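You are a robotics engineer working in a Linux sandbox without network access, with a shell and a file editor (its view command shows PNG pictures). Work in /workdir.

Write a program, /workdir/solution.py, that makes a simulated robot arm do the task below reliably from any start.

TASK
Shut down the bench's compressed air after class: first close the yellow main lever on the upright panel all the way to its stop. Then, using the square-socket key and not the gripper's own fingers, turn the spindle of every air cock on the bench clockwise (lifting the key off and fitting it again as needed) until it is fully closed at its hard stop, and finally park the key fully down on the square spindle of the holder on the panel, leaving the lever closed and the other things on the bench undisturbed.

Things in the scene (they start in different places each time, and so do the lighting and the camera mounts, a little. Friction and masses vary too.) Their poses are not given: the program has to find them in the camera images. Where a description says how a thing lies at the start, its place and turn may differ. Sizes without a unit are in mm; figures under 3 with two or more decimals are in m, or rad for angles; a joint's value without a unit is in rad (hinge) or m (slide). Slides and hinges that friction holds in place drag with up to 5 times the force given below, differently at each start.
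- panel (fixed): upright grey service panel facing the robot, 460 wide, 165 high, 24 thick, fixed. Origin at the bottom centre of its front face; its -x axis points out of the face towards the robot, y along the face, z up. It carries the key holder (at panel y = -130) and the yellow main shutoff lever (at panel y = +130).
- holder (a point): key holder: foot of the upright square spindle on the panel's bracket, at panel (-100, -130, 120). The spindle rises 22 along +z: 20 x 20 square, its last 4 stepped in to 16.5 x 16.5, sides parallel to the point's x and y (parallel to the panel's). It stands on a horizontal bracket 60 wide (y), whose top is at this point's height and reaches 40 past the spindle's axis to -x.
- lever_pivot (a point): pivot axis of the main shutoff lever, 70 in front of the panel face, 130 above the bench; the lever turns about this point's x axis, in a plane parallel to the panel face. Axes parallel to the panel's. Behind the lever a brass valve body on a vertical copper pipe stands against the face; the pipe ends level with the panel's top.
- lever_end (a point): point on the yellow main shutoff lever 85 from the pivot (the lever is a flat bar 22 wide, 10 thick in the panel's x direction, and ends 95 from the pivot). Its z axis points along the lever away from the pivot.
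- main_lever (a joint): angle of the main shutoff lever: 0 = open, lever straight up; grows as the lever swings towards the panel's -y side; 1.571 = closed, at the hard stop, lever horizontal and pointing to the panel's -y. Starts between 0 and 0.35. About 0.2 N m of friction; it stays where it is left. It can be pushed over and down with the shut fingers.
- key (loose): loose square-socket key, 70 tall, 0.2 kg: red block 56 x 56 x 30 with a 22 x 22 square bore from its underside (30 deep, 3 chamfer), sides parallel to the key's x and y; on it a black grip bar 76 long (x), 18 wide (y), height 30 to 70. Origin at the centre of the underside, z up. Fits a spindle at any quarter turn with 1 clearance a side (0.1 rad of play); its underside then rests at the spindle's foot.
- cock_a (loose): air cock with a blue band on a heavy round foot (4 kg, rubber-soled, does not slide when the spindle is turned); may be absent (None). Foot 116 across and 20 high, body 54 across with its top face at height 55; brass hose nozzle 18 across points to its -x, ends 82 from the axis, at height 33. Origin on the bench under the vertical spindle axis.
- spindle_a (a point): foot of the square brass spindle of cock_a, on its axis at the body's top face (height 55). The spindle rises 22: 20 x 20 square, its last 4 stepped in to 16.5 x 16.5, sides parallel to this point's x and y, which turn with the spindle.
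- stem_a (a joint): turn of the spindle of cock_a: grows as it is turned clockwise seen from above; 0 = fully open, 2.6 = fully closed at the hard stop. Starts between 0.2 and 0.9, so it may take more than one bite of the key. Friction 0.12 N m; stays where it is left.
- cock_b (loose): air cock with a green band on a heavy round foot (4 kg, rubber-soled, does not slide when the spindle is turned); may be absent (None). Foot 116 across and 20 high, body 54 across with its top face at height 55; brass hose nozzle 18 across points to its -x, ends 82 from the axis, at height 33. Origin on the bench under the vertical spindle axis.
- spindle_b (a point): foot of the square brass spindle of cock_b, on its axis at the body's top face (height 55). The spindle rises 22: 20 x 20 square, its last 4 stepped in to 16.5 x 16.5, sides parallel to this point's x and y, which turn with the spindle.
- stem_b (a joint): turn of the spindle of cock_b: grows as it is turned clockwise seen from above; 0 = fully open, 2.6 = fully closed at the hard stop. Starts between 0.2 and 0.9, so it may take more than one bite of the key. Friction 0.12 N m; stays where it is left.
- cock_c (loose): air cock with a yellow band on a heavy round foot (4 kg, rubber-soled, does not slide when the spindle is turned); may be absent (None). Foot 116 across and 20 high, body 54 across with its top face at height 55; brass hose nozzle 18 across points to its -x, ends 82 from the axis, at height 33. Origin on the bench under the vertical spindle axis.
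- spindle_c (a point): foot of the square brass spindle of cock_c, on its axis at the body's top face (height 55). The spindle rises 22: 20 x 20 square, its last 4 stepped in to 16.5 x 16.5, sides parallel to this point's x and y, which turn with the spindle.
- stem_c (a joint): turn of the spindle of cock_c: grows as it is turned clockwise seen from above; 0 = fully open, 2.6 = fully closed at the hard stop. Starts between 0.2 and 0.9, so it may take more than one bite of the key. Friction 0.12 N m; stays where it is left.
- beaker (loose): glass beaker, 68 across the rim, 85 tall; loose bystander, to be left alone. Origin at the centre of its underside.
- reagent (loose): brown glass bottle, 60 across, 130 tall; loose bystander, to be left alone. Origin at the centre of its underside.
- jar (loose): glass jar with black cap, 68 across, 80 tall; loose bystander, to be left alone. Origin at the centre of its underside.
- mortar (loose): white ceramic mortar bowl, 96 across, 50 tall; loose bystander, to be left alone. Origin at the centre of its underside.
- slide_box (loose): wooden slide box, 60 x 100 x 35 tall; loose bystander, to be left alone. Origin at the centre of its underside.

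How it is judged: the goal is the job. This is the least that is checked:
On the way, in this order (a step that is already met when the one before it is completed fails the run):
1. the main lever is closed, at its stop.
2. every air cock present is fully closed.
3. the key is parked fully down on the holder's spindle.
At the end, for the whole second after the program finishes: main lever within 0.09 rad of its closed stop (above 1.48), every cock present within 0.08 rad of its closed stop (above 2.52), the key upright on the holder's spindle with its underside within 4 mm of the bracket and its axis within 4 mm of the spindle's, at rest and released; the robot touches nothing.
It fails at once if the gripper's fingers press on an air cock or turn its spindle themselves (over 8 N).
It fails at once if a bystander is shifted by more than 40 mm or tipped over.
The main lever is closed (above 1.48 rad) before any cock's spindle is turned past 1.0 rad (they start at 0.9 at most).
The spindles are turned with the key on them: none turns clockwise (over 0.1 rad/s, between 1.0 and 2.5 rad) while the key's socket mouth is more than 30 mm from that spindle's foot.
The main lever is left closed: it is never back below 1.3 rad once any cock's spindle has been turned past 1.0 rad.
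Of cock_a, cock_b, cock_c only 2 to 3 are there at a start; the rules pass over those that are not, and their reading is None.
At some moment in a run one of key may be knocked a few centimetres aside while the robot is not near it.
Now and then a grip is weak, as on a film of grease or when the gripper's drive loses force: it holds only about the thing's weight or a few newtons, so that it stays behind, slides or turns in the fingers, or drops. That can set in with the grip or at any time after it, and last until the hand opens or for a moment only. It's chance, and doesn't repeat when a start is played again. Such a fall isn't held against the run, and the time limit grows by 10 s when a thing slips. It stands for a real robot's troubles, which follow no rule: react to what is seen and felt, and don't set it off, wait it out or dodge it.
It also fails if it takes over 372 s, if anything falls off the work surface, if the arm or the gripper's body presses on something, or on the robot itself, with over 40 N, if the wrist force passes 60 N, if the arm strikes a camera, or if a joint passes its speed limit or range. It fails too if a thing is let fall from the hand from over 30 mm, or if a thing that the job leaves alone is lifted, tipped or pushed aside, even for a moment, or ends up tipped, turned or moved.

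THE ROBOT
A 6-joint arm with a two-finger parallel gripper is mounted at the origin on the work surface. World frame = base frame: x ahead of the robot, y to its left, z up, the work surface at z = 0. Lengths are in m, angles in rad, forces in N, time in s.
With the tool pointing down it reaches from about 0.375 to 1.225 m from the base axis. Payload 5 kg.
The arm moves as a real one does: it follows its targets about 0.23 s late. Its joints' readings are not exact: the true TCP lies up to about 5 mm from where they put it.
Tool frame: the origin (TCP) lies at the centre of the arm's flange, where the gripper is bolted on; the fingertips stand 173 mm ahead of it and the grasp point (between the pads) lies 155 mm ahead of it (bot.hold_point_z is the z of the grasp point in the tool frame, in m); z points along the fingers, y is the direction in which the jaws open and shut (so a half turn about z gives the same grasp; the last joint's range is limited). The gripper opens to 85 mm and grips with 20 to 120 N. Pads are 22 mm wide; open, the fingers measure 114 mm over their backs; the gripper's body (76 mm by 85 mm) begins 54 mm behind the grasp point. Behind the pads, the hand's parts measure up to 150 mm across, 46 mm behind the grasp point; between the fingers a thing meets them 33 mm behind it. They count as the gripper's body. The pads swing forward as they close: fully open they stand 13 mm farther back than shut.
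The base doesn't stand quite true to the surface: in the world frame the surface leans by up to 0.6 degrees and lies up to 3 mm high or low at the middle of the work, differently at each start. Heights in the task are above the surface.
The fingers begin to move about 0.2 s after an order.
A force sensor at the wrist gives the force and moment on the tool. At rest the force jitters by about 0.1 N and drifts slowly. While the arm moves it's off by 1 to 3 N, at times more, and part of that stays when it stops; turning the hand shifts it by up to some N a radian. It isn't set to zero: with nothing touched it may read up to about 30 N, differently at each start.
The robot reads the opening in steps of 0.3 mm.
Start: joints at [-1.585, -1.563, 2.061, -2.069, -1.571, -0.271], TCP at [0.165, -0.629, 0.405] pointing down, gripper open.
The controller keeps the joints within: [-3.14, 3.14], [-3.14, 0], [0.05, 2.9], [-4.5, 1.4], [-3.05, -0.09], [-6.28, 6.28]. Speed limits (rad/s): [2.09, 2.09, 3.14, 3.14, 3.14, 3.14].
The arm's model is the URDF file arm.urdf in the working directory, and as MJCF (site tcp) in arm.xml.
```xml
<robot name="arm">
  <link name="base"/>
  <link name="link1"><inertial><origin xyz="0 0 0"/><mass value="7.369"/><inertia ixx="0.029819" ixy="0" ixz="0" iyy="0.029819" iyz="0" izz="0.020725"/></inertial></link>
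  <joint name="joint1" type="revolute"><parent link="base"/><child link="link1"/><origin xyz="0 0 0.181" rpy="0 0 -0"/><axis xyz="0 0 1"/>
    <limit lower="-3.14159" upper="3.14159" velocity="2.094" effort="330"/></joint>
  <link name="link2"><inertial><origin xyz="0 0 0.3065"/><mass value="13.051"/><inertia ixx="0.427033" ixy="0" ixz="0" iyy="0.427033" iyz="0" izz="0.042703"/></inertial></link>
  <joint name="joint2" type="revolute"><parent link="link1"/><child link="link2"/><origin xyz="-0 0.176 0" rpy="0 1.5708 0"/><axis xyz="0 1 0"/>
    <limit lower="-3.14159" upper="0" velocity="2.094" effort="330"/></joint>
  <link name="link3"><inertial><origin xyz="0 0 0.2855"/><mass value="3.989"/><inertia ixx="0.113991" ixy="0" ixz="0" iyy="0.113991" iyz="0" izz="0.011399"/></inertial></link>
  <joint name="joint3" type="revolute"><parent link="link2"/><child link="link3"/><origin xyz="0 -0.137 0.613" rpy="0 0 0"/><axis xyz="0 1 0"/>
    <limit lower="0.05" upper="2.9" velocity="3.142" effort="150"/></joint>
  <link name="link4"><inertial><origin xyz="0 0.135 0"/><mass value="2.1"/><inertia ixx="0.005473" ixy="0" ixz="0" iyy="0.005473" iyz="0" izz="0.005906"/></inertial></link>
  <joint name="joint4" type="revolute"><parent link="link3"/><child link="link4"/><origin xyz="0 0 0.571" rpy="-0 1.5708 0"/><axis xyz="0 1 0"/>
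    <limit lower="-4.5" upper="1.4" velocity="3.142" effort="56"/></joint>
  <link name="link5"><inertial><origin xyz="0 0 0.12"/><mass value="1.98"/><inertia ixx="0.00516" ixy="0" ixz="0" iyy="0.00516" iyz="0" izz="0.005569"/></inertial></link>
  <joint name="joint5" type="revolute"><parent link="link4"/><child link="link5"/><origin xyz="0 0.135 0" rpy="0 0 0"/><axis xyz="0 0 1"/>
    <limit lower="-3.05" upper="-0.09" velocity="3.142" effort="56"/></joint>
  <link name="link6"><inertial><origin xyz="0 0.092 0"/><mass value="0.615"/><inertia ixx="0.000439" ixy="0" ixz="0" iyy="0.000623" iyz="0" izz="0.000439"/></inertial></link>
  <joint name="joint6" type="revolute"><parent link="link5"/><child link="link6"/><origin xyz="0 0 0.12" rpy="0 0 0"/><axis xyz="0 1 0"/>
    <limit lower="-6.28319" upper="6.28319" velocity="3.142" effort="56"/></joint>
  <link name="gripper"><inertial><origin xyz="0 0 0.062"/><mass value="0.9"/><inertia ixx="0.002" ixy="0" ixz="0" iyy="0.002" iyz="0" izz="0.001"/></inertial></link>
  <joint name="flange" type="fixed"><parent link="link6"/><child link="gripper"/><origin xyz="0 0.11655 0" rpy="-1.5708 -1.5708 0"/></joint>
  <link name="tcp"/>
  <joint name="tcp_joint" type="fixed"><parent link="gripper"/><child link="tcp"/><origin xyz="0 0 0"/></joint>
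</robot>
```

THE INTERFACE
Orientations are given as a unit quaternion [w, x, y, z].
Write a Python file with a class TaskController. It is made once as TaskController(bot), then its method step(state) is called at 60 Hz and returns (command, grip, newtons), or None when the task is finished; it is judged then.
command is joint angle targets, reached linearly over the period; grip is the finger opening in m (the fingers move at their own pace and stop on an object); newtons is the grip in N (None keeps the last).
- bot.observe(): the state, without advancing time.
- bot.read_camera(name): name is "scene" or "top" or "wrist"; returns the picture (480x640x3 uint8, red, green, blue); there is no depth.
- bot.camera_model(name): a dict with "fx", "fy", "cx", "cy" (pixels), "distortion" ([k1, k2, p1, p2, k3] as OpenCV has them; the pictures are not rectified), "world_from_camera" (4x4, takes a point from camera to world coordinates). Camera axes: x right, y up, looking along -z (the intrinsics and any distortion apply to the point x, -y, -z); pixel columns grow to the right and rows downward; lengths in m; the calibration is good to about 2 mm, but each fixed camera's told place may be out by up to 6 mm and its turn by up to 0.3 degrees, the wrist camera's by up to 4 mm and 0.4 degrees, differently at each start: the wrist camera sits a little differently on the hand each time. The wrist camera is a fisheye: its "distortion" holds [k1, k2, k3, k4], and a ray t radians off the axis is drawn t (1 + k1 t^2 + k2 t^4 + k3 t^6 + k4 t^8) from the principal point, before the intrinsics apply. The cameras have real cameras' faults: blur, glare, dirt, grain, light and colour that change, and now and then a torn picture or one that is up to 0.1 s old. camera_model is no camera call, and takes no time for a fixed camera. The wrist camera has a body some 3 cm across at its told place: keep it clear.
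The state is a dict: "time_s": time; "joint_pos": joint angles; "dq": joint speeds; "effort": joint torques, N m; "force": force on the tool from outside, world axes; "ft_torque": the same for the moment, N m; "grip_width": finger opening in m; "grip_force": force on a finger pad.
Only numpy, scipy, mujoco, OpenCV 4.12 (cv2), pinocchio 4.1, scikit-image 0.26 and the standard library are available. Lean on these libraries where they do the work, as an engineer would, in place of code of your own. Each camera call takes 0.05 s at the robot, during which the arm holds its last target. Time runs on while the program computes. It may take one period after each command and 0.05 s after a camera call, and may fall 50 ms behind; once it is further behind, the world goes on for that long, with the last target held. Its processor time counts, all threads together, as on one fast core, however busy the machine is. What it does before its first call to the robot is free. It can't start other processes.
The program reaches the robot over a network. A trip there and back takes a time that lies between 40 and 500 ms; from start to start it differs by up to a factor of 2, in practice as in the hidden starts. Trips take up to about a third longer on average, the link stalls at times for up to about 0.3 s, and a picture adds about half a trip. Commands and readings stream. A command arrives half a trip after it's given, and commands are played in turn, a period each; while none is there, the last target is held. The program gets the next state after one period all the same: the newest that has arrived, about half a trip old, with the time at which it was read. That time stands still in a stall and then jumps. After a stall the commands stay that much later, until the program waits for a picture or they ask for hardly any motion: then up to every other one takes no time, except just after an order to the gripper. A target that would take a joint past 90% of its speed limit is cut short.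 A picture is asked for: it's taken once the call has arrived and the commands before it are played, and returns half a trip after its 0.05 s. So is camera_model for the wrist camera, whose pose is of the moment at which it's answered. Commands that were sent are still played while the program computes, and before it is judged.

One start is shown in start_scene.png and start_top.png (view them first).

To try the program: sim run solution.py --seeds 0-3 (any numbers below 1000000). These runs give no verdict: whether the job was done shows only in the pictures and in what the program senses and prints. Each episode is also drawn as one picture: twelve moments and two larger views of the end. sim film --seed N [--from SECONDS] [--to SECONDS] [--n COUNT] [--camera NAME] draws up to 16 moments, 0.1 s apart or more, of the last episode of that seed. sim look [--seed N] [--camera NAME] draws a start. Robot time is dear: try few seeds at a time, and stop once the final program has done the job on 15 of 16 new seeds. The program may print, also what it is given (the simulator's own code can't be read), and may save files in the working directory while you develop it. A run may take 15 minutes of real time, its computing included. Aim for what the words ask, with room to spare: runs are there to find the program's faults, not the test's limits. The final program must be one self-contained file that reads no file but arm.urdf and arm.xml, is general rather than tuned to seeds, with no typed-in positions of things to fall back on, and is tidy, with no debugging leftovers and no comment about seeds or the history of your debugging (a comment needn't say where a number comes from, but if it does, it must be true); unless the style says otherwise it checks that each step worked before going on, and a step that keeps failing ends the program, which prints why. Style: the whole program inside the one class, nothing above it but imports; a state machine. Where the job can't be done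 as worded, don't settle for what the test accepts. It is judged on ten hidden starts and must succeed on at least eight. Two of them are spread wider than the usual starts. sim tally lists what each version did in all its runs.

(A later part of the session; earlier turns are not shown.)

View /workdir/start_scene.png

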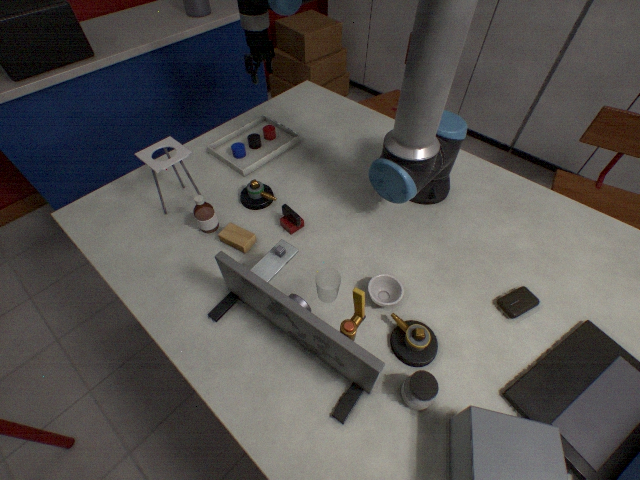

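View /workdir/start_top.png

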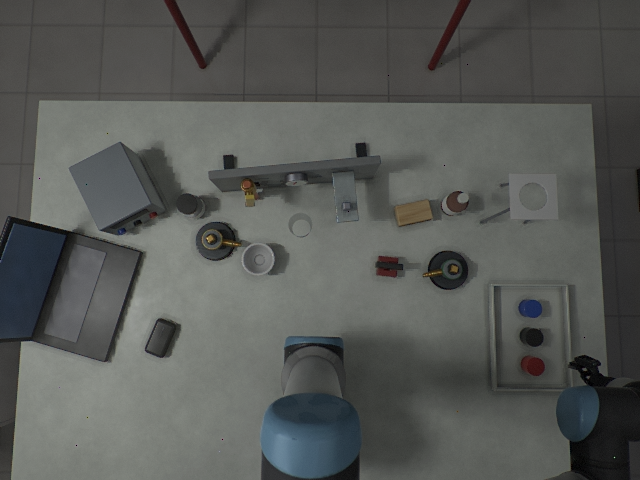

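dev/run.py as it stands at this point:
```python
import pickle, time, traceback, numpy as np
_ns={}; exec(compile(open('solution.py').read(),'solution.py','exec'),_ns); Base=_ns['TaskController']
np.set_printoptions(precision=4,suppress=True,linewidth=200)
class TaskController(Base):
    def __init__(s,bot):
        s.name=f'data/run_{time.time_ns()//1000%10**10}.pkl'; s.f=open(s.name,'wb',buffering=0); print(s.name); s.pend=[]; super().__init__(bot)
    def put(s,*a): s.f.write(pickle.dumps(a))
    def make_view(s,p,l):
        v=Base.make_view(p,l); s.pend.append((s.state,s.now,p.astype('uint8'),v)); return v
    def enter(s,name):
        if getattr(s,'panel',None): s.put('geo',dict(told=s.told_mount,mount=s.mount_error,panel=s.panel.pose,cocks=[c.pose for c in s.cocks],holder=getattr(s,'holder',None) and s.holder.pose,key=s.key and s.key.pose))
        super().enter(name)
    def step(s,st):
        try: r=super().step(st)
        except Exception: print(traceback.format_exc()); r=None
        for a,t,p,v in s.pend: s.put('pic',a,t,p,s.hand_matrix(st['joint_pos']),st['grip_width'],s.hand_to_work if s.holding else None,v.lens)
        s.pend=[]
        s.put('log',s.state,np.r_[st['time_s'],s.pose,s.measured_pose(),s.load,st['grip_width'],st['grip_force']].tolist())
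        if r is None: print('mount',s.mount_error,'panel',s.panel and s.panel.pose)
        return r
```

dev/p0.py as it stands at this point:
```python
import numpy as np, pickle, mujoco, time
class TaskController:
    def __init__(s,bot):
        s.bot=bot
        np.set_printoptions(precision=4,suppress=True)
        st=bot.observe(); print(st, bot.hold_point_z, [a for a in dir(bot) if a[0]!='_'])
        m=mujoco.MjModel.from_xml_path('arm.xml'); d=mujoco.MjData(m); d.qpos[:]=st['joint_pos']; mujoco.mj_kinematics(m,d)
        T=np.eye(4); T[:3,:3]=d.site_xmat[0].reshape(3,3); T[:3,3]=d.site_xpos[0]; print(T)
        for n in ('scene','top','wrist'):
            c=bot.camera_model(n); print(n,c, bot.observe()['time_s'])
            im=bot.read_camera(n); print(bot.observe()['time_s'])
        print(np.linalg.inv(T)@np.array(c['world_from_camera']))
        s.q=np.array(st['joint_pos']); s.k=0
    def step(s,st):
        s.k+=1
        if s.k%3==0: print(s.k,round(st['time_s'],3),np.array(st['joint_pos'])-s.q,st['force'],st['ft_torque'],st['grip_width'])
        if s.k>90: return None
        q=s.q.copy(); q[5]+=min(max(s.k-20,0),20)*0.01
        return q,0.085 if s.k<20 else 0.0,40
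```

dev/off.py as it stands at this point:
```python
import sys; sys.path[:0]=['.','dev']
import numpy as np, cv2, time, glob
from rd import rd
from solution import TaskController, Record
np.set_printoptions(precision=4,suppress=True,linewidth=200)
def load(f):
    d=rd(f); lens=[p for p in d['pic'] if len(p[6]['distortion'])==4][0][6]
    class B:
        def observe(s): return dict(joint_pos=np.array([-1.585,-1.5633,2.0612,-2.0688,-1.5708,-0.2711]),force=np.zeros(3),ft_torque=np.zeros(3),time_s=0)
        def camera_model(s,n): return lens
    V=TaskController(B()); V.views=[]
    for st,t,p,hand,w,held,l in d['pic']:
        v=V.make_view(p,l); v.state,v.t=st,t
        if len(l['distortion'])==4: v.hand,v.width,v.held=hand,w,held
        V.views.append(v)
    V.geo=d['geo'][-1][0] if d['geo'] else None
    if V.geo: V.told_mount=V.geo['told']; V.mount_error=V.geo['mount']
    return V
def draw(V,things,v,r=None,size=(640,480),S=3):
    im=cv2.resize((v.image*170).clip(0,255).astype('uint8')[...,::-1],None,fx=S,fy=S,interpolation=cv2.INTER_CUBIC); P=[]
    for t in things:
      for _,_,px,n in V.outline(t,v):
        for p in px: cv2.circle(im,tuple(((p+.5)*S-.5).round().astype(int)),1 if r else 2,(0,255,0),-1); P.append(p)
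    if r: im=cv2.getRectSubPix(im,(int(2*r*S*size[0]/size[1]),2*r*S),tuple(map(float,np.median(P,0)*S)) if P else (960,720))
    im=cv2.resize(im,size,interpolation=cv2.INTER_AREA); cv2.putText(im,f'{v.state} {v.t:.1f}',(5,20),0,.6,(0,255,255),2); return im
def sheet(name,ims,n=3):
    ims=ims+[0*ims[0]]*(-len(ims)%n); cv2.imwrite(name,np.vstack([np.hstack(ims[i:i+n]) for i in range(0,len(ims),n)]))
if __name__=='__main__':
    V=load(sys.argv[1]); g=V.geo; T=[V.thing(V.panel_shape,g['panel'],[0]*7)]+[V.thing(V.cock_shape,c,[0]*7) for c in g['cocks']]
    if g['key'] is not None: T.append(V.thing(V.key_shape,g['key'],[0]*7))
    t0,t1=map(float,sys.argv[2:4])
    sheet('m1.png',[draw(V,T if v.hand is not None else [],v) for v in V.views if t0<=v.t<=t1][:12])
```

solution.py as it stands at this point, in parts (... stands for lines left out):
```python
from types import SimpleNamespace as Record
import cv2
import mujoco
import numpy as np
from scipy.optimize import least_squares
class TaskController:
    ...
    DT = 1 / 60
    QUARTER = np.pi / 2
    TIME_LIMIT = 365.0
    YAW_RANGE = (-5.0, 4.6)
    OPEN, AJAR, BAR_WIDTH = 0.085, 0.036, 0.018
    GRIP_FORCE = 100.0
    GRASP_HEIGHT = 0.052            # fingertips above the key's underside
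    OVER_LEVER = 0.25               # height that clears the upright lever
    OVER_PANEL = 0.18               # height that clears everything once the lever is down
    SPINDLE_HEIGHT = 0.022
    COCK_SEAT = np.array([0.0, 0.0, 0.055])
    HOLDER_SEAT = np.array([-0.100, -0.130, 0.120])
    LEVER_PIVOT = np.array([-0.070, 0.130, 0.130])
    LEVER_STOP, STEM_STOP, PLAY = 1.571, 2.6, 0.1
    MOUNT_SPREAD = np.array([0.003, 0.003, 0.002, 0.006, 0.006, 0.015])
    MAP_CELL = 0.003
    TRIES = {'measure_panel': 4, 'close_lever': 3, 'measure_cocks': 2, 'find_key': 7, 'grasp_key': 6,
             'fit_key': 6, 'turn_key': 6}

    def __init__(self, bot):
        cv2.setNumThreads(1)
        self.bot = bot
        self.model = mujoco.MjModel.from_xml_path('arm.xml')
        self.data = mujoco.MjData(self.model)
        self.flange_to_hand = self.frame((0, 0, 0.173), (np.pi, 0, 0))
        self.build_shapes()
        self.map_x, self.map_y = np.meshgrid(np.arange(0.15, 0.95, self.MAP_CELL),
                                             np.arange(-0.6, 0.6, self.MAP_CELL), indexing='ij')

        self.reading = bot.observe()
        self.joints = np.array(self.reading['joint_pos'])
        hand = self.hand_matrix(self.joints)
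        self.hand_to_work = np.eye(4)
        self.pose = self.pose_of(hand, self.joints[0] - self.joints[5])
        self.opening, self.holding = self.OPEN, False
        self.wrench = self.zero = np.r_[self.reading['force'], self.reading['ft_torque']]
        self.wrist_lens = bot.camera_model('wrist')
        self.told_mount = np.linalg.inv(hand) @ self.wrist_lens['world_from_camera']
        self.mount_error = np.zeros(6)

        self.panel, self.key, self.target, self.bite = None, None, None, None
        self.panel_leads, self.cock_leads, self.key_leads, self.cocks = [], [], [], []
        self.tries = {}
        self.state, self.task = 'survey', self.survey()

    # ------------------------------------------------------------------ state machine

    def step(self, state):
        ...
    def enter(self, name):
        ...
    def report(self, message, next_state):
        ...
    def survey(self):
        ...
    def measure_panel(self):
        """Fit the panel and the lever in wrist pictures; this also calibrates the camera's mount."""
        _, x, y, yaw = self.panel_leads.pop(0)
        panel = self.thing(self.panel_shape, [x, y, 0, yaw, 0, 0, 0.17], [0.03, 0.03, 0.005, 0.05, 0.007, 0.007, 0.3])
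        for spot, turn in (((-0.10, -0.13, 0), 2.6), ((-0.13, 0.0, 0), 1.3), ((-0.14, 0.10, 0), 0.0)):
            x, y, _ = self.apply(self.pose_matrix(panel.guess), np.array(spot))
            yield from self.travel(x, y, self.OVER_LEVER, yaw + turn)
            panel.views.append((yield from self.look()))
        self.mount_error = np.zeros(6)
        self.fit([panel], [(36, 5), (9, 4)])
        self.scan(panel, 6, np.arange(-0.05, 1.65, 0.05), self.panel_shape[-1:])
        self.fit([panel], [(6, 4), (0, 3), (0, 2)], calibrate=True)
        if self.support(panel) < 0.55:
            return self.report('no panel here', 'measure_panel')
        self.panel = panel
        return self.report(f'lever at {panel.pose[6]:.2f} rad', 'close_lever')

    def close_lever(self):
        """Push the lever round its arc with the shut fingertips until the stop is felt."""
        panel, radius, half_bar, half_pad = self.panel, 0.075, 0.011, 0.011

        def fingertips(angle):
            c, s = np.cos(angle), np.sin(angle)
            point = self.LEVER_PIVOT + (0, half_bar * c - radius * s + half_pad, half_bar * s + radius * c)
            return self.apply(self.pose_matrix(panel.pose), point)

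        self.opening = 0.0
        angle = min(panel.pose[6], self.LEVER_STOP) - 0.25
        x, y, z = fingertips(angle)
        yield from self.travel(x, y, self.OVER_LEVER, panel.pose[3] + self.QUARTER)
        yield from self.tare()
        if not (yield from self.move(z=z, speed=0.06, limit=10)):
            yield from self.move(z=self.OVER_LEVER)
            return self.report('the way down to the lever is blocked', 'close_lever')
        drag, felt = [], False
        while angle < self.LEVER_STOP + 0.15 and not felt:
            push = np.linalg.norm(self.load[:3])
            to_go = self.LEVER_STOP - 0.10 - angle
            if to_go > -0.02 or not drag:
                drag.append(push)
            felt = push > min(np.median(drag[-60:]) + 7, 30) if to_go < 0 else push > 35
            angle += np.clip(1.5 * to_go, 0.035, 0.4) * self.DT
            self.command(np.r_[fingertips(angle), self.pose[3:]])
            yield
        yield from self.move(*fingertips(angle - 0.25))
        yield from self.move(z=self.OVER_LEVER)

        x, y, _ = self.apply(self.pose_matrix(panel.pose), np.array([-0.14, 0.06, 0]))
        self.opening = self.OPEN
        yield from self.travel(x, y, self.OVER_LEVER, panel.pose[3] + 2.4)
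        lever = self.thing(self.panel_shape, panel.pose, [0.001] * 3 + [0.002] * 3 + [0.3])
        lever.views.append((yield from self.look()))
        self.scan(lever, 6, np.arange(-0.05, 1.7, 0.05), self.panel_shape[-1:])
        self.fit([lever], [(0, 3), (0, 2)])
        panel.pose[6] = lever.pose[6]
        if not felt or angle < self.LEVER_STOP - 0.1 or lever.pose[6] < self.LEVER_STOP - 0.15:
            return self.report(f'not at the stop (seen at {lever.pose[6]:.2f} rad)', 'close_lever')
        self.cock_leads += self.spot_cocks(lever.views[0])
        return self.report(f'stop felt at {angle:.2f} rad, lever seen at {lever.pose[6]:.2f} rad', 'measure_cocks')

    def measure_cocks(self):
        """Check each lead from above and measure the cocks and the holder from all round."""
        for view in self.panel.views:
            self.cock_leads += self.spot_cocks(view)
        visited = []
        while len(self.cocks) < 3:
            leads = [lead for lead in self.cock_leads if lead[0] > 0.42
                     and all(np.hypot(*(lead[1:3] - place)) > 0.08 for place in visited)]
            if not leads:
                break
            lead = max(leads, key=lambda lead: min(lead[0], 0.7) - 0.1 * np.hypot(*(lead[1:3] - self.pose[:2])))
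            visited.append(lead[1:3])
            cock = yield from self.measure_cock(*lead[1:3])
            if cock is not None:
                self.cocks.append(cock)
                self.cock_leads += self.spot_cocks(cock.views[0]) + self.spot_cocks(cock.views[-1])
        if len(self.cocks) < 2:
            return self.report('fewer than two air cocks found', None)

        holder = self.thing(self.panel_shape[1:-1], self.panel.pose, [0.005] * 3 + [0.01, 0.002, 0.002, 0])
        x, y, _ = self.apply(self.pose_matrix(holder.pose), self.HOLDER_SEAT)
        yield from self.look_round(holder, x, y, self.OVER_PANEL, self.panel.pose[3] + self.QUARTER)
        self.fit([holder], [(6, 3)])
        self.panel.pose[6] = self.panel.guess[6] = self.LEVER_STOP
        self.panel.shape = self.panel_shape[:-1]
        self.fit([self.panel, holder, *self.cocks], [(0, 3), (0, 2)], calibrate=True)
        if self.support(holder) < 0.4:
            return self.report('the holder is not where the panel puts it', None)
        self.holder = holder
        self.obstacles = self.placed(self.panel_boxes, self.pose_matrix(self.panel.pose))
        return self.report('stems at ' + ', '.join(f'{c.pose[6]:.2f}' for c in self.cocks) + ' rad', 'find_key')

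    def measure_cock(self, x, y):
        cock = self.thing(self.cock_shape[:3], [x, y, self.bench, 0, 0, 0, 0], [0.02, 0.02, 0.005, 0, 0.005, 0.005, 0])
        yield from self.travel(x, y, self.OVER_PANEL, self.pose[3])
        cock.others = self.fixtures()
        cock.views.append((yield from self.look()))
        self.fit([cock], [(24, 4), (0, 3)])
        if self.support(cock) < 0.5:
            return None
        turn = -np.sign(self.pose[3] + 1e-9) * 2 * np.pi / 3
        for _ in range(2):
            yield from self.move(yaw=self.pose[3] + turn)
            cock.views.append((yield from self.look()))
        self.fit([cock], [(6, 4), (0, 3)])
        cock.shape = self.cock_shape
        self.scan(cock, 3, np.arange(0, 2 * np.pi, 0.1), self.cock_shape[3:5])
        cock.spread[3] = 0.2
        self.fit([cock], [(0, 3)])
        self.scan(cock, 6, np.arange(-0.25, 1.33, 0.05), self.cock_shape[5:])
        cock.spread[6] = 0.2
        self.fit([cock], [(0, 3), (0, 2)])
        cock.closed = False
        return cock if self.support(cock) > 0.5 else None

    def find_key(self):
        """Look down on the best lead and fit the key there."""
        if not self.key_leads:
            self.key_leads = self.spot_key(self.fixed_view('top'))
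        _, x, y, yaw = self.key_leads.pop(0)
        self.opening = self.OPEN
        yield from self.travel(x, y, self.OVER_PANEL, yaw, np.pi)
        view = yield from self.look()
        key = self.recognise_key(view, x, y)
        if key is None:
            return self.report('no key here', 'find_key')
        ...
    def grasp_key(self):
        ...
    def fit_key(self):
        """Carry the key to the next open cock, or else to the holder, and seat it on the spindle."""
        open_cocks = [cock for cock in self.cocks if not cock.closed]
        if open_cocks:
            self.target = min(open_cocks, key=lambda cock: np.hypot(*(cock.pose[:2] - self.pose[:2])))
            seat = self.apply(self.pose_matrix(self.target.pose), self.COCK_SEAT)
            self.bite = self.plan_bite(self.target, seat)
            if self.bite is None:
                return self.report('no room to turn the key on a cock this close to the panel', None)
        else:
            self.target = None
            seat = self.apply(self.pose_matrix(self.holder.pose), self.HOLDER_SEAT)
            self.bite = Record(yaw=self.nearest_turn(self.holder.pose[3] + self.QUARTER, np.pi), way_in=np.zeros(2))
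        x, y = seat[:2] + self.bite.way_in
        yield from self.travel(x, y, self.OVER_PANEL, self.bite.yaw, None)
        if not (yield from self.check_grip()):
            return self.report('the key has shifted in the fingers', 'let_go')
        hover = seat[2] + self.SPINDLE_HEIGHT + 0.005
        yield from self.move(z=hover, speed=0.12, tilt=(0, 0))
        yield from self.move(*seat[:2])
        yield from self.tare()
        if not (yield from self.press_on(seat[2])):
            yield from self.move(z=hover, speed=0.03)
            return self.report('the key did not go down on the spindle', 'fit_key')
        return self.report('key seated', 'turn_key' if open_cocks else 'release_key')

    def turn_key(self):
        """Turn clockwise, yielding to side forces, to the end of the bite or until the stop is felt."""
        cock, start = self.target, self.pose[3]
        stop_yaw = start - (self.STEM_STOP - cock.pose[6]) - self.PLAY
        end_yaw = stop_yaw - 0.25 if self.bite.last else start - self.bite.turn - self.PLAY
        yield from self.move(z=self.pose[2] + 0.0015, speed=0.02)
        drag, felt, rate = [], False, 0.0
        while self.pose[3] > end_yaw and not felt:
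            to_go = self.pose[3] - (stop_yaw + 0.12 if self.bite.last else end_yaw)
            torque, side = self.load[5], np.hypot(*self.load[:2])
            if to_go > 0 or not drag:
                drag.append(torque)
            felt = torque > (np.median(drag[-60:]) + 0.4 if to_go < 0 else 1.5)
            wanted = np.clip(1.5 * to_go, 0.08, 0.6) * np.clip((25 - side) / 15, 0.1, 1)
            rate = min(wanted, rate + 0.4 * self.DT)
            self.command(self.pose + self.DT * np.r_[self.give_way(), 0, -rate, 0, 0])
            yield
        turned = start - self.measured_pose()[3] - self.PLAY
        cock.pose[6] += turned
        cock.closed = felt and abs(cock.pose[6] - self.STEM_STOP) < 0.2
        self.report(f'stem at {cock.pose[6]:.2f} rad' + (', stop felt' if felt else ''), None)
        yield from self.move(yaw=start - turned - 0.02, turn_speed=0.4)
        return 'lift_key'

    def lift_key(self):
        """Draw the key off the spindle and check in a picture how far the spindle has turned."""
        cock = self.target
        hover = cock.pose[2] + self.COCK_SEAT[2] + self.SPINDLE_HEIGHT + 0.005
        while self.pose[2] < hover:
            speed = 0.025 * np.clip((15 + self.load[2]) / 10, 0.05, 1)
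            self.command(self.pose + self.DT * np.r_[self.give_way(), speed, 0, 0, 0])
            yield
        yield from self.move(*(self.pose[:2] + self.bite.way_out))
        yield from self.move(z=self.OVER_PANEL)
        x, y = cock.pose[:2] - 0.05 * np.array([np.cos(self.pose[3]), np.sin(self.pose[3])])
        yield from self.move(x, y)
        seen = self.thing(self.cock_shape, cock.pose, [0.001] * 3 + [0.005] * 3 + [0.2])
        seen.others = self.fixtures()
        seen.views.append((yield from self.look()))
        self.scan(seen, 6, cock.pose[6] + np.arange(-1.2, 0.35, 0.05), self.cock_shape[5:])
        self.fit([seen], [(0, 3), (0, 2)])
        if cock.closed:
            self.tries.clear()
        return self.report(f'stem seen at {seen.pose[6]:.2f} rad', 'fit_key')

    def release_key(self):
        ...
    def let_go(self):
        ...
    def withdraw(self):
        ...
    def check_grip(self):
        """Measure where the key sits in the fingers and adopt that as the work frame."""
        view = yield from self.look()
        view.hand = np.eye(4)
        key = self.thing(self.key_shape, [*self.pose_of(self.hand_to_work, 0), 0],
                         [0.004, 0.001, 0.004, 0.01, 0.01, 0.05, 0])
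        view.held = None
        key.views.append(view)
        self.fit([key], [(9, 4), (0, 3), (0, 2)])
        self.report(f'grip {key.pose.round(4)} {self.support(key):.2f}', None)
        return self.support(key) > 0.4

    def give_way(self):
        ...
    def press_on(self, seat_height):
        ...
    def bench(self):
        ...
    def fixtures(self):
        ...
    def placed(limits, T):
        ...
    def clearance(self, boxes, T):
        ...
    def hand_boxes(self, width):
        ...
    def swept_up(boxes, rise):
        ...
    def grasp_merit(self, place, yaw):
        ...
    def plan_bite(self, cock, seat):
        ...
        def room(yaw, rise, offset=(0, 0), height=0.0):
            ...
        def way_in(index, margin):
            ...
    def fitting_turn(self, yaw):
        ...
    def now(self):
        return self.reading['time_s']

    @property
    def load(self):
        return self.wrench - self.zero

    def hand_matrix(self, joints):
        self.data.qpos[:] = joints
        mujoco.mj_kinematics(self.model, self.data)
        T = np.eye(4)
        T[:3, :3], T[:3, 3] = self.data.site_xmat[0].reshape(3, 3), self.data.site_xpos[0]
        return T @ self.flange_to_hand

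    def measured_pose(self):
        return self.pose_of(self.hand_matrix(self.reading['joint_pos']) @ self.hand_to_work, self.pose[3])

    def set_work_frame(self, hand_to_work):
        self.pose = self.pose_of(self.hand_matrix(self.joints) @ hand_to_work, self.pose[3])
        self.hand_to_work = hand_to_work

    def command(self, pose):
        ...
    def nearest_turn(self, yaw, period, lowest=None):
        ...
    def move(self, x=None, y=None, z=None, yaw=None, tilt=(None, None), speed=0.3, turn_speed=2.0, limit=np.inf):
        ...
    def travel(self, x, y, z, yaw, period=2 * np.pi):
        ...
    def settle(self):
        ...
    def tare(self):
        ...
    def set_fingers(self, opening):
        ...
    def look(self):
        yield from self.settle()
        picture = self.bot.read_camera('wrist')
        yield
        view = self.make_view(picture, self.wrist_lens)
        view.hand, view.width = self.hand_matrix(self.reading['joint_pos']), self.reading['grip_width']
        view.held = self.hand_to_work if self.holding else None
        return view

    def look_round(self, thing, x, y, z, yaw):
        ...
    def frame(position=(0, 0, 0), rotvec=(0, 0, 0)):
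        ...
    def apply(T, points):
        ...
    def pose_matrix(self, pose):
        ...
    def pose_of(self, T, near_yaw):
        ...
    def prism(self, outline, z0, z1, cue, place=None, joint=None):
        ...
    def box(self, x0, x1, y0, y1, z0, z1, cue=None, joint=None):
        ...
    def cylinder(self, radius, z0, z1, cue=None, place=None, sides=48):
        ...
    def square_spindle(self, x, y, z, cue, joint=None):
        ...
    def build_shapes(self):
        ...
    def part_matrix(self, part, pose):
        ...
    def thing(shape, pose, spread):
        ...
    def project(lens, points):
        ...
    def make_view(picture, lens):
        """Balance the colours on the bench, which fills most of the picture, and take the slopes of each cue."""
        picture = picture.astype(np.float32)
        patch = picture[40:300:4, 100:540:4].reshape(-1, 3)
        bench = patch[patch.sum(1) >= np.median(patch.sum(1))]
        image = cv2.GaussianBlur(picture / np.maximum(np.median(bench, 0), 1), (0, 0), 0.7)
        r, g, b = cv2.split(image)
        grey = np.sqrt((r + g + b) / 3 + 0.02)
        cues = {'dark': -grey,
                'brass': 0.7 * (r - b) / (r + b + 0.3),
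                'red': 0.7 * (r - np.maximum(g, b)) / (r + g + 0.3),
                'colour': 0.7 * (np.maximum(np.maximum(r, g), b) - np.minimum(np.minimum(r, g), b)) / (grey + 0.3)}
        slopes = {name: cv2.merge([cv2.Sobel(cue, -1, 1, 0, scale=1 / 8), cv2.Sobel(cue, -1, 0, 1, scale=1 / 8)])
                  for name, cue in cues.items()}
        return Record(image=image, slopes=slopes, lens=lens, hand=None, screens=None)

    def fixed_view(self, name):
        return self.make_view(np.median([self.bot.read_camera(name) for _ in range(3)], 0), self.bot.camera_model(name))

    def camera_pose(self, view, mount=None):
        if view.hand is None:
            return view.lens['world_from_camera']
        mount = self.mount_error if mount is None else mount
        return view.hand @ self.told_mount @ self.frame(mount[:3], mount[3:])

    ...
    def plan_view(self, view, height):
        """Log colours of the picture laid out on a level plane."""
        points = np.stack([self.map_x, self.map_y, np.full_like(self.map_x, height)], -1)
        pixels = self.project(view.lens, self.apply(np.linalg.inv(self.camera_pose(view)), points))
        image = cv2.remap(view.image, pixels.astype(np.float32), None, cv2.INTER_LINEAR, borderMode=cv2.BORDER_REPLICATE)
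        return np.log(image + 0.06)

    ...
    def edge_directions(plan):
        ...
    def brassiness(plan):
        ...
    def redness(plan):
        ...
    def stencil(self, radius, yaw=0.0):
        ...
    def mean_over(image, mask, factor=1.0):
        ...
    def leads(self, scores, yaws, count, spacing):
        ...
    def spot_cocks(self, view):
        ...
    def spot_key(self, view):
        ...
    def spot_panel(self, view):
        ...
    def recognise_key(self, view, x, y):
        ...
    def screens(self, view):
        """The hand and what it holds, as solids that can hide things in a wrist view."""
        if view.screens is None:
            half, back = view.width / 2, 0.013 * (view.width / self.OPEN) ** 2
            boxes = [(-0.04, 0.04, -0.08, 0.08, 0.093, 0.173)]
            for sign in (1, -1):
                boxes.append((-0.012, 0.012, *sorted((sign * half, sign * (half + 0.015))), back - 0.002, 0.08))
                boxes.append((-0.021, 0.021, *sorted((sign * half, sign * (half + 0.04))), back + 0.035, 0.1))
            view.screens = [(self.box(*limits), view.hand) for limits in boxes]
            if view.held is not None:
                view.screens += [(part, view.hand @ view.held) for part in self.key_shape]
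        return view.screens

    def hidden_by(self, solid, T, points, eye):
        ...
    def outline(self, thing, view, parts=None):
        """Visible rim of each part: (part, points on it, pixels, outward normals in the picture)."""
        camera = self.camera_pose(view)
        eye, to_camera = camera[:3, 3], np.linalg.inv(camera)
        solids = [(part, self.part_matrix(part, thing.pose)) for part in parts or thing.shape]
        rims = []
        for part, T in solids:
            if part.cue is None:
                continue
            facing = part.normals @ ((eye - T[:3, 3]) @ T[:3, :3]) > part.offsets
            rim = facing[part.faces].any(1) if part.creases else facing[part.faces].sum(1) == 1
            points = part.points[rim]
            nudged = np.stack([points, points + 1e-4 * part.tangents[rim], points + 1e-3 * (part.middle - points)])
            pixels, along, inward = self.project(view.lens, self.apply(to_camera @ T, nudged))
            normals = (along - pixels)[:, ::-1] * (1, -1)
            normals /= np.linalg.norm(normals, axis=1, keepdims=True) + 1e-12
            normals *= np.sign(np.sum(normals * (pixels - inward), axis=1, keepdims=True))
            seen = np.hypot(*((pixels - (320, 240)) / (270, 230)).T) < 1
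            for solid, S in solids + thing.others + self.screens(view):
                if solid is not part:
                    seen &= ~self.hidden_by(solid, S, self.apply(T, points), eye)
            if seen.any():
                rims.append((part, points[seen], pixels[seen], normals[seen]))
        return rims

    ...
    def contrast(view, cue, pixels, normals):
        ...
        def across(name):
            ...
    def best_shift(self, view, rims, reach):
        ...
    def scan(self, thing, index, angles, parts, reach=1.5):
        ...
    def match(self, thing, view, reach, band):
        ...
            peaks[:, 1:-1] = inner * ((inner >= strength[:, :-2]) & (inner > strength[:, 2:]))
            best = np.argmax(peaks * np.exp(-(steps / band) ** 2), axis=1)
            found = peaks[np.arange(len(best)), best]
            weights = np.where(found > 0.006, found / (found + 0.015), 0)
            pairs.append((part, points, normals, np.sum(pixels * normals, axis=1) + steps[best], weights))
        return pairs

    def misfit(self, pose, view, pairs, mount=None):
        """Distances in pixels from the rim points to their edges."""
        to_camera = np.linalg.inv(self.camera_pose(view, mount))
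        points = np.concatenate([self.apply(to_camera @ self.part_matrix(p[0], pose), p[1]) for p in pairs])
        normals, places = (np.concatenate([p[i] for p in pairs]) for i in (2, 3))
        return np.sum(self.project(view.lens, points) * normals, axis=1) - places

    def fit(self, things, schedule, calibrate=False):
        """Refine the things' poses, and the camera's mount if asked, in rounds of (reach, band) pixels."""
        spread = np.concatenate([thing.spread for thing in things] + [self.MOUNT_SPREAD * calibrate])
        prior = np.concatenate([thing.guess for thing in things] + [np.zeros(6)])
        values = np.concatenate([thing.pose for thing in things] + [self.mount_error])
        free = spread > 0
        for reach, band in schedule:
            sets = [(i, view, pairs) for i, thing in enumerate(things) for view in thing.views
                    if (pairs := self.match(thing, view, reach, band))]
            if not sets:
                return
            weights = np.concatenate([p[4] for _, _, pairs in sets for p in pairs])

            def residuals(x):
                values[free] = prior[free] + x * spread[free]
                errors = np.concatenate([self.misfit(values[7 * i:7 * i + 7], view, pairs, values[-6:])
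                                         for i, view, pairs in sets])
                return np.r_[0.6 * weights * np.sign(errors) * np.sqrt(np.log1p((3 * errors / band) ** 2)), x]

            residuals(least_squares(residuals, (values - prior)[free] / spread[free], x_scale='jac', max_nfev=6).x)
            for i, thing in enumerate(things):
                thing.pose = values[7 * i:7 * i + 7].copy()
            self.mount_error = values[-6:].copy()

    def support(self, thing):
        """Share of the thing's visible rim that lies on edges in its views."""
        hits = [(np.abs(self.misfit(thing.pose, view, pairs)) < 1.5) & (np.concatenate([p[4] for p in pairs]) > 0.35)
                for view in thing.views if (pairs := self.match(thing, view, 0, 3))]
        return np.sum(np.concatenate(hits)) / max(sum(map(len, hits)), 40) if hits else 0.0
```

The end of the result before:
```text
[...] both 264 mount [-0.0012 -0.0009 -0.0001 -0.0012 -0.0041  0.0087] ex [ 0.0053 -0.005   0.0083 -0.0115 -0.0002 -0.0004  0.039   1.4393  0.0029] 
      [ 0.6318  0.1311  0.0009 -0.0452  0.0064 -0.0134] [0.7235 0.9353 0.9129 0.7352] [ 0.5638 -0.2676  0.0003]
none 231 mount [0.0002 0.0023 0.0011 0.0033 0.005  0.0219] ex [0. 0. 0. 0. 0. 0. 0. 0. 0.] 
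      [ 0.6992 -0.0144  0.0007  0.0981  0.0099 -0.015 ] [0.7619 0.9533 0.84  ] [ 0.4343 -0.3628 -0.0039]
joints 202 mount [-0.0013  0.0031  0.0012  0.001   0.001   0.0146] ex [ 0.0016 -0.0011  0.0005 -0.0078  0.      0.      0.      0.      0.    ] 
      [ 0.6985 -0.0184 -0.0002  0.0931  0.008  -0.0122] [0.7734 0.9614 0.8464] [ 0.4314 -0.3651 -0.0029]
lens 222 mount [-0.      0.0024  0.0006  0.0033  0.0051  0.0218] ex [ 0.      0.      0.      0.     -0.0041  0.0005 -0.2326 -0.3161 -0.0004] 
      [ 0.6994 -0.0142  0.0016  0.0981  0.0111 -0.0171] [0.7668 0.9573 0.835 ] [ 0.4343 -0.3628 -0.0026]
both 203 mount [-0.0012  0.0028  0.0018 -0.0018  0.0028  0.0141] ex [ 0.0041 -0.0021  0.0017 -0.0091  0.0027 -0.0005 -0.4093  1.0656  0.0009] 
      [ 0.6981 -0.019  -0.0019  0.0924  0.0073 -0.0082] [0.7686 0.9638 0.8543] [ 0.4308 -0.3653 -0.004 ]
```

```bash
cd /workdir; cat > dev/ed.py <<'E'
class Ed:
    def __init__(s,f='solution.py'): s.f=f; s.s=open(f).read()
    def r(s,a,b,n=1):
        assert s.s.count(a)==n or (n==0 and a in s.s),(s.s.count(a),a); s.s=s.s.replace(a,b)
    def fn(s,name,new):
        import re
        m=re.search(r'(    @\w+\n)?    def '+name+r'\(.*?\n(?=\n    (def |@|# ---)|\Z)',s.s,re.S); assert m,name
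        s.s=s.s[:m.start()]+(new.strip('\n')+'\n' if new else '')+s.s[m.end()+(0 if new else 1):]
    def w(s): open(s.f,'w').write(s.s)
E
cat > dev/e1.py <<'E'
from ed import Ed
e=Ed()
e.r("    MOUNT_SPREAD = np.array([0.003, 0.003, 0.002, 0.006, 0.006, 0.015])\n","""    # Expected errors of the wrist camera's place and turn, and of the readings of joints 2 to 5.
    CALIBRATION_SPREAD = np.array([0.003, 0.003, 0.002, 0.006, 0.006, 0.012, 0.003, 0.003, 0.005, 0.008])
""")
e.r("        self.mount_error = np.zeros(6)\n\n        self.panel,","\n        self.panel,")
e.r("        self.reading = bot.observe()\n","        self.calibration = np.zeros(10)\n        self.wrist_views = []\n        self.reading = bot.observe()\n")
e.r("""        self.mount_error = np.zeros(6)
        self.fit([panel], [(36, 5), (9, 4)])
        self.scan(panel, 6, np.arange(-0.05, 1.65, 0.05), self.panel_shape[-1:])
        self.fit([panel], [(6, 4), (0, 3), (0, 2)], calibrate=True)
        if self.support(panel) < 0.55:
            return self.report('no panel here', 'measure_panel')
""","""        self.fit([panel], [(36, 5), (9, 4)])
        cocks = [self.cock_at(*lead[1:3], panel) for lead in self.cock_leads if lead[0] > 0.6]
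        for cock in cocks:
            cock.views = panel.views
        self.fit(cocks, [(18, 4)])
        self.fit([panel, *cocks], [(9, 4), (4.5, 3), (0, 3), (0, 2)], calibrate=True)
        if self.support(panel) < 0.5:
            self.calibration[:] = 0
            self.set_work_frame(self.hand_to_work)
            return self.report('no panel here', 'measure_panel')
        panel.shape = self.panel_shape
        self.scan(panel, 6, np.arange(-0.05, 1.65, 0.05), self.panel_shape[-1:])
        self.fit([panel], [(0, 3), (0, 2)])
""")
e.r("panel = self.thing(self.panel_shape, [x, y, 0, yaw, 0, 0, 0.17], [0.03, 0.03, 0.005, 0.05, 0.007, 0.007, 0.3])","panel = self.thing(self.panel_shape[:-1], [x, y, 0, yaw, 0, 0, 0], [0.03, 0.03, 0.005, 0.05, 0.005, 0.005, 0.3])")
e.r("np.clip(1.5 * to_go, 0.035, 0.4)","np.clip(1.5 * to_go, 0.022, 0.4)")
e.r("self.LEVER_STOP - 0.10 - angle","self.LEVER_STOP - 0.07 - angle")
e.r("+ 7, 30) if to_go < 0 else push > 35","+ 5, 30) if to_go < 0.02 else push > 30")
e.r("            if to_go > -0.02 or not drag:","            if to_go > 0 or not drag:")
e.r("""        self.fit([holder], [(6, 3)])
        self.panel.pose[6] = self.panel.guess[6] = self.LEVER_STOP
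        self.panel.shape = self.panel_shape[:-1]
        self.fit([self.panel, holder, *self.cocks], [(0, 3), (0, 2)], calibrate=True)
""","""        self.panel.shape = self.panel_shape[:-1]
        things = [self.panel, *self.cocks]
        own_views = [thing.views for thing in things]
        for thing in things:
            thing.views = self.wrist_views
        self.fit(things, [(3, 3), (0, 2)], calibrate=True)
        for thing, views in zip(things, own_views):
            thing.views = views
        for cock in self.cocks:
            self.fit_spindle(cock)
        holder.pose, holder.guess = self.panel.pose.copy(), self.panel.pose.copy()
        self.fit([holder], [(3, 3), (0, 2)])
""")
e.fn('measure_cock','''
    def measure_cock(self, x, y):
        cock = self.cock_at(x, y, self.panel)
        yield from self.travel(x, y, self.OVER_PANEL, self.pose[3])
        turn = -np.sign(self.pose[3] + 1e-9) * 2 * np.pi / 3
        for reach, needed in ((24, 0.35), (6, 0.5), (3, 0.5)):
            if cock.views:
                yield from self.move(yaw=self.pose[3] + turn)
            cock.views.append((yield from self.look()))
            self.fit([cock], [(reach, 4), (0, 3)])
            if self.support(cock) < needed:
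                return None
        return cock

    def cock_at(self, x, y, panel):
        """The round parts of a cock, which need no yaw."""
        cock = self.thing(self.cock_shape[:3], [x, y, panel.pose[2], 0, 0, 0, 0], [0.02, 0.02, 0.005, 0, 0.004, 0.004, 0])
        cock.others, cock.closed = self.fixtures(panel), False
        return cock

    def fit_spindle(self, cock):
        """The nozzle gives the cock's yaw, and the square spindle's turn from there is the stem angle."""
        self.fit([cock], [(0, 3)])
        cock.shape = self.cock_shape
        self.scan(cock, 3, np.arange(0, 2 * np.pi, 0.1), self.cock_shape[3:5])
        self.scan(cock, 6, np.arange(-0.25, 1.33, 0.05), self.cock_shape[5:])
        cock.spread[[3, 6]] = 0.2
        self.fit([cock], [(0, 3), (0, 2), (0, 2)])
''')
e.fn('fixtures','''
    def fixtures(self, panel):
        """The panel's parts as solids that can hide things."""
        return [(part, self.part_matrix(part, panel.pose)) for part in self.panel_shape]
''')
e.r("self.fixtures()","self.fixtures(self.panel)",0)
e.r("        view.hand = np.eye(4)\n","        view.joints = None\n")
e.fn('hand_matrix','''
    def hand_matrix(self, joints):
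        self.data.qpos[:] = joints
        self.data.qpos[1:5] += self.calibration[6:]
        mujoco.mj_kinematics(self.model, self.data)
        T = np.eye(4)
        T[:3, :3], T[:3, 3] = self.data.site_xmat[0].reshape(3, 3), self.data.site_xpos[0]
        return T @ self.flange_to_hand
''')
e.r("""        view.hand, view.width = self.hand_matrix(self.reading['joint_pos']), self.reading['grip_width']
        view.held = self.hand_to_work if self.holding else None
""","""        view.joints, view.width = np.array(self.reading['joint_pos']), self.reading['grip_width']
        view.held = self.hand_to_work if self.holding else None
        self.wrist_views.append(view)
""")
e.r("lens=lens, hand=None, screens=None)","lens=lens, screens=None)")
e.fn('camera_pose','''
    def hand_pose(self, view):
        """A view without joints is taken in the hand frame."""
        return np.eye(4) if view.joints is None else self.hand_matrix(view.joints)

    def camera_pose(self, view):
        if view.lens is not self.wrist_lens:
            return view.lens['world_from_camera']
        return self.hand_pose(view) @ self.told_mount @ self.frame(self.calibration[:3], self.calibration[3:6])
''')
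e.r("""            view.screens = [(self.box(*limits), view.hand) for limits in boxes]
            if view.held is not None:
                view.screens += [(part, view.hand @ view.held) for part in self.key_shape]""","""            hand = self.hand_pose(view)
            view.screens = [(self.box(*limits), hand) for limits in boxes]
            if view.held is not None:
                view.screens += [(part, hand @ view.held) for part in self.key_shape]""")
e.r("pairs, mount=None):","pairs):"); e.r("self.camera_pose(view, mount)","self.camera_pose(view)")
e.r("rim = facing[part.faces].any(1) if part.creases else facing[part.faces].sum(1) == 1","rim = facing[part.faces].sum(1) == 1\n            if part.creases:\n                rim = facing[part.faces].any(1) & (part.points[:, 2] > 0.01)")
e.fn('fit','''
    def fit(self, things, schedule, calibrate=False):
        """Refine the things' poses, and the calibration if asked, in rounds of (reach, band) pixels."""
        spread = np.concatenate([thing.spread for thing in things] + [self.CALIBRATION_SPREAD * calibrate])
        prior = np.concatenate([thing.guess for thing in things] + [np.zeros(10)])
        values = np.concatenate([thing.pose for thing in things] + [self.calibration])
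        free = spread > 0
        for reach, band in schedule:
            sets = [(thing, view, pairs) for thing in things for view in thing.views
                    if (pairs := self.match(thing, view, reach, band))]
            if not sets:
                break
            weights = np.concatenate([p[4] for _, _, pairs in sets for p in pairs])

            def residuals(x):
                values[free] = prior[free] + x * spread[free]
                for thing, pose in zip(things, values[:-10].reshape(-1, 7)):
                    thing.pose = pose.copy()
                self.calibration = values[-10:].copy()
                errors = np.concatenate([self.misfit(thing.pose, view, pairs) for thing, view, pairs in sets])
                return np.r_[0.6 * weights * np.sign(errors) * np.sqrt(np.log1p((3 * errors / band) ** 2)), x]

            residuals(least_squares(residuals, (values - prior)[free] / spread[free], x_scale='jac', max_nfev=5).x)
        if calibrate:
            self.set_work_frame(self.hand_to_work)
''')
e.fn('press_on','''
    def slide_on(self, seat_height, to_seat):
        """Lower the key over the spindle, yielding sideways, to just above the seat or until it bears on it."""
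        lowest = -0.006 if to_seat else 0.004
        deadline, pressed = self.now + 25, 0
        while (above := self.pose[2] - seat_height) > lowest and self.now < deadline:
            speed = np.interp(above, (0.003, 0.006, 0.012, 0.014), (0.0008, 0.006, 0.006, 0.002))
            speed = min(speed, (7 - self.load[2]) * 0.002) if self.load[2] < 2.5 else (7 - self.load[2]) * 1e-4
            pressed = pressed + 1 if self.load[2] > 4 else 0
            if pressed * self.DT > (0.1 if above < 0.005 else 5):
                break
            self.command(self.pose + self.DT * np.r_[self.give_way(), -speed, 0, 0, 0])
            yield
        self.report(f'above {above:.4f}', None)
        return above < 0.008 and (pressed > 0 or not to_seat)
''')
e.r("self.press_on(seat[2])","self.slide_on(seat[2], to_seat=not open_cocks)")
e.r("        yield from self.move(z=self.pose[2] + 0.0015, speed=0.02)\n","")
e.w()
e=Ed('dev/run.py'); e.r("s.mount_error","s.calibration",0); e.r("s.hand_matrix(st['joint_pos'])","np.array(st['joint_pos'])"); e.w()
e=Ed('dev/off.py'); e.r("v.hand,v.width,v.held=hand,w,held","v.joints,v.width,v.held,v.lens=hand,w,held,V.wrist_lens"); e.r("V.mount_error","V.calibration"); e.r("v.hand is not None","v.lens is V.wrist_lens"); e.w()
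E
python dev/e1.py; sim run dev/run.py --seeds 0,4
```

```text
seed 0: ran (145.6 s, 5.15 s of it while the program computed)
  peaks (forces smoothed over 0.04 s; joint_speed as a share of its limit): {'wrist_N': 20.73, 'joint_speed': 0.66}
  printed:
    data/run_7365235561.pkl
    [ 14.2 s] measure_panel: lever at 0.32 rad
    [ 30.9 s] close_lever: stop felt at 1.57 rad, lever seen at 1.55 rad
    [ 54.1 s] measure_cocks: stems at 0.62, 0.50 rad
    [ 69.2 s] grasp_key: grip [-0.0001 -0.     -0.0509 -0.0084 -0.0016 -0.0143  0.    ] 0.93
    [ 69.2 s] grasp_key: holding the key
    [ 72.6 s] fit_key: grip [-0.0004 -0.0003 -0.0517 -0.0051 -0.0095 -0.0073  0.    ] 0.88
    [ 83.3 s] fit_key: above 0.0040
    [ 83.3 s] fit_key: key seated
    [ 92.1 s] turn_key: stem at 2.71 rad, stop felt
    [ 96.2 s] lift_key: stem seen at 2.75 rad
    [ 99.2 s] fit_key: grip [-0.0001 -0.0003 -0.0516 -0.0035 -0.0098 -0.0111  0.    ] 0.92
    [109.9 s] fit_key: above 0.0040
    [109.9 s] fit_key: key seated
    [118.6 s] turn_key: stem at 2.70 rad, stop felt
    [122.6 s] lift_key: stem seen at 2.68 rad
    [125.3 s] fit_key: grip [-0.0005 -0.0003 -0.0514 -0.0052 -0.0093 -0.0077  0.    ] 0.97
    [141.5 s] fit_key: above -0.0013
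    [141.5 s] fit_key: key seated
    [144.1 s] release_key: all closed and the key is parked [ 0.0009 -0.0013 -0.0031]
    mount [-0.0034  0.0029  0.0008 -0.0005 -0.0082  0.0077  0.0031 -0.0004  0.0017 -0.008 ] panel [ 0.6919 -0.1208  0.0017  0.0343  0.0008  0.0012  0.35  ]
seed 4: ran (141.22 s, 5.39 s of it while the program computed)
  peaks (forces smoothed over 0.04 s; joint_speed as a share of its limit): {'wrist_N': 26.85, 'joint_speed': 0.72}
  printed:
    data/run_7365370961.pkl
    [ 14.1 s] measure_panel: lever at 0.14 rad
    [ 28.7 s] close_lever: stop felt at 1.52 rad, lever seen at 1.55 rad
    [ 50.8 s] measure_cocks: stems at 0.56, 0.56 rad
    [ 63.5 s] grasp_key: grip [ 0.      0.0001 -0.0491  0.0028 -0.0072  0.0013  0.    ] 0.91
    [ 63.5 s] grasp_key: holding the key
    [ 66.9 s] fit_key: grip [ 0.0003  0.0001 -0.0496  0.0009 -0.0027 -0.0118  0.    ] 0.93
    [ 77.6 s] fit_key: above 0.0040
    [ 77.6 s] fit_key: key seated
    [ 86.3 s] turn_key: stem at 2.71 rad, stop felt
    [ 90.1 s] lift_key: stem seen at 2.58 rad
    [ 93.3 s] fit_key: grip [ 0.0002  0.0002 -0.0497  0.0021 -0.002  -0.0099  0.    ] 0.93
    [104.0 s] fit_key: above 0.0040
    [104.0 s] fit_key: key seated
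    [113.2 s] turn_key: stem at 2.74 rad, stop felt
    [117.2 s] lift_key: stem seen at 2.65 rad
    [119.7 s] fit_key: grip [-0.0003  0.0001 -0.05    0.0037 -0.0054  0.0028  0.    ] 0.92
    [137.2 s] fit_key: above -0.0025
    [137.2 s] fit_key: key seated
    [139.8 s] release_key: all closed and the key is parked [-0.0007  0.0008 -0.0022]
    mount [-0.0016  0.0005 -0.0005  0.0004 -0.0036  0.006  -0.0012 -0.0033  0.0047 -0.0092] panel [ 0.6591  0.0204  0.0006  0.0366 -0.0031  0.0027  0.15  ]
seed 0 drawn, picture: /workdir/pics/film_21_0.png
seed 4 drawn, picture: /workdir/pics/film_21_4.png
2 run
```

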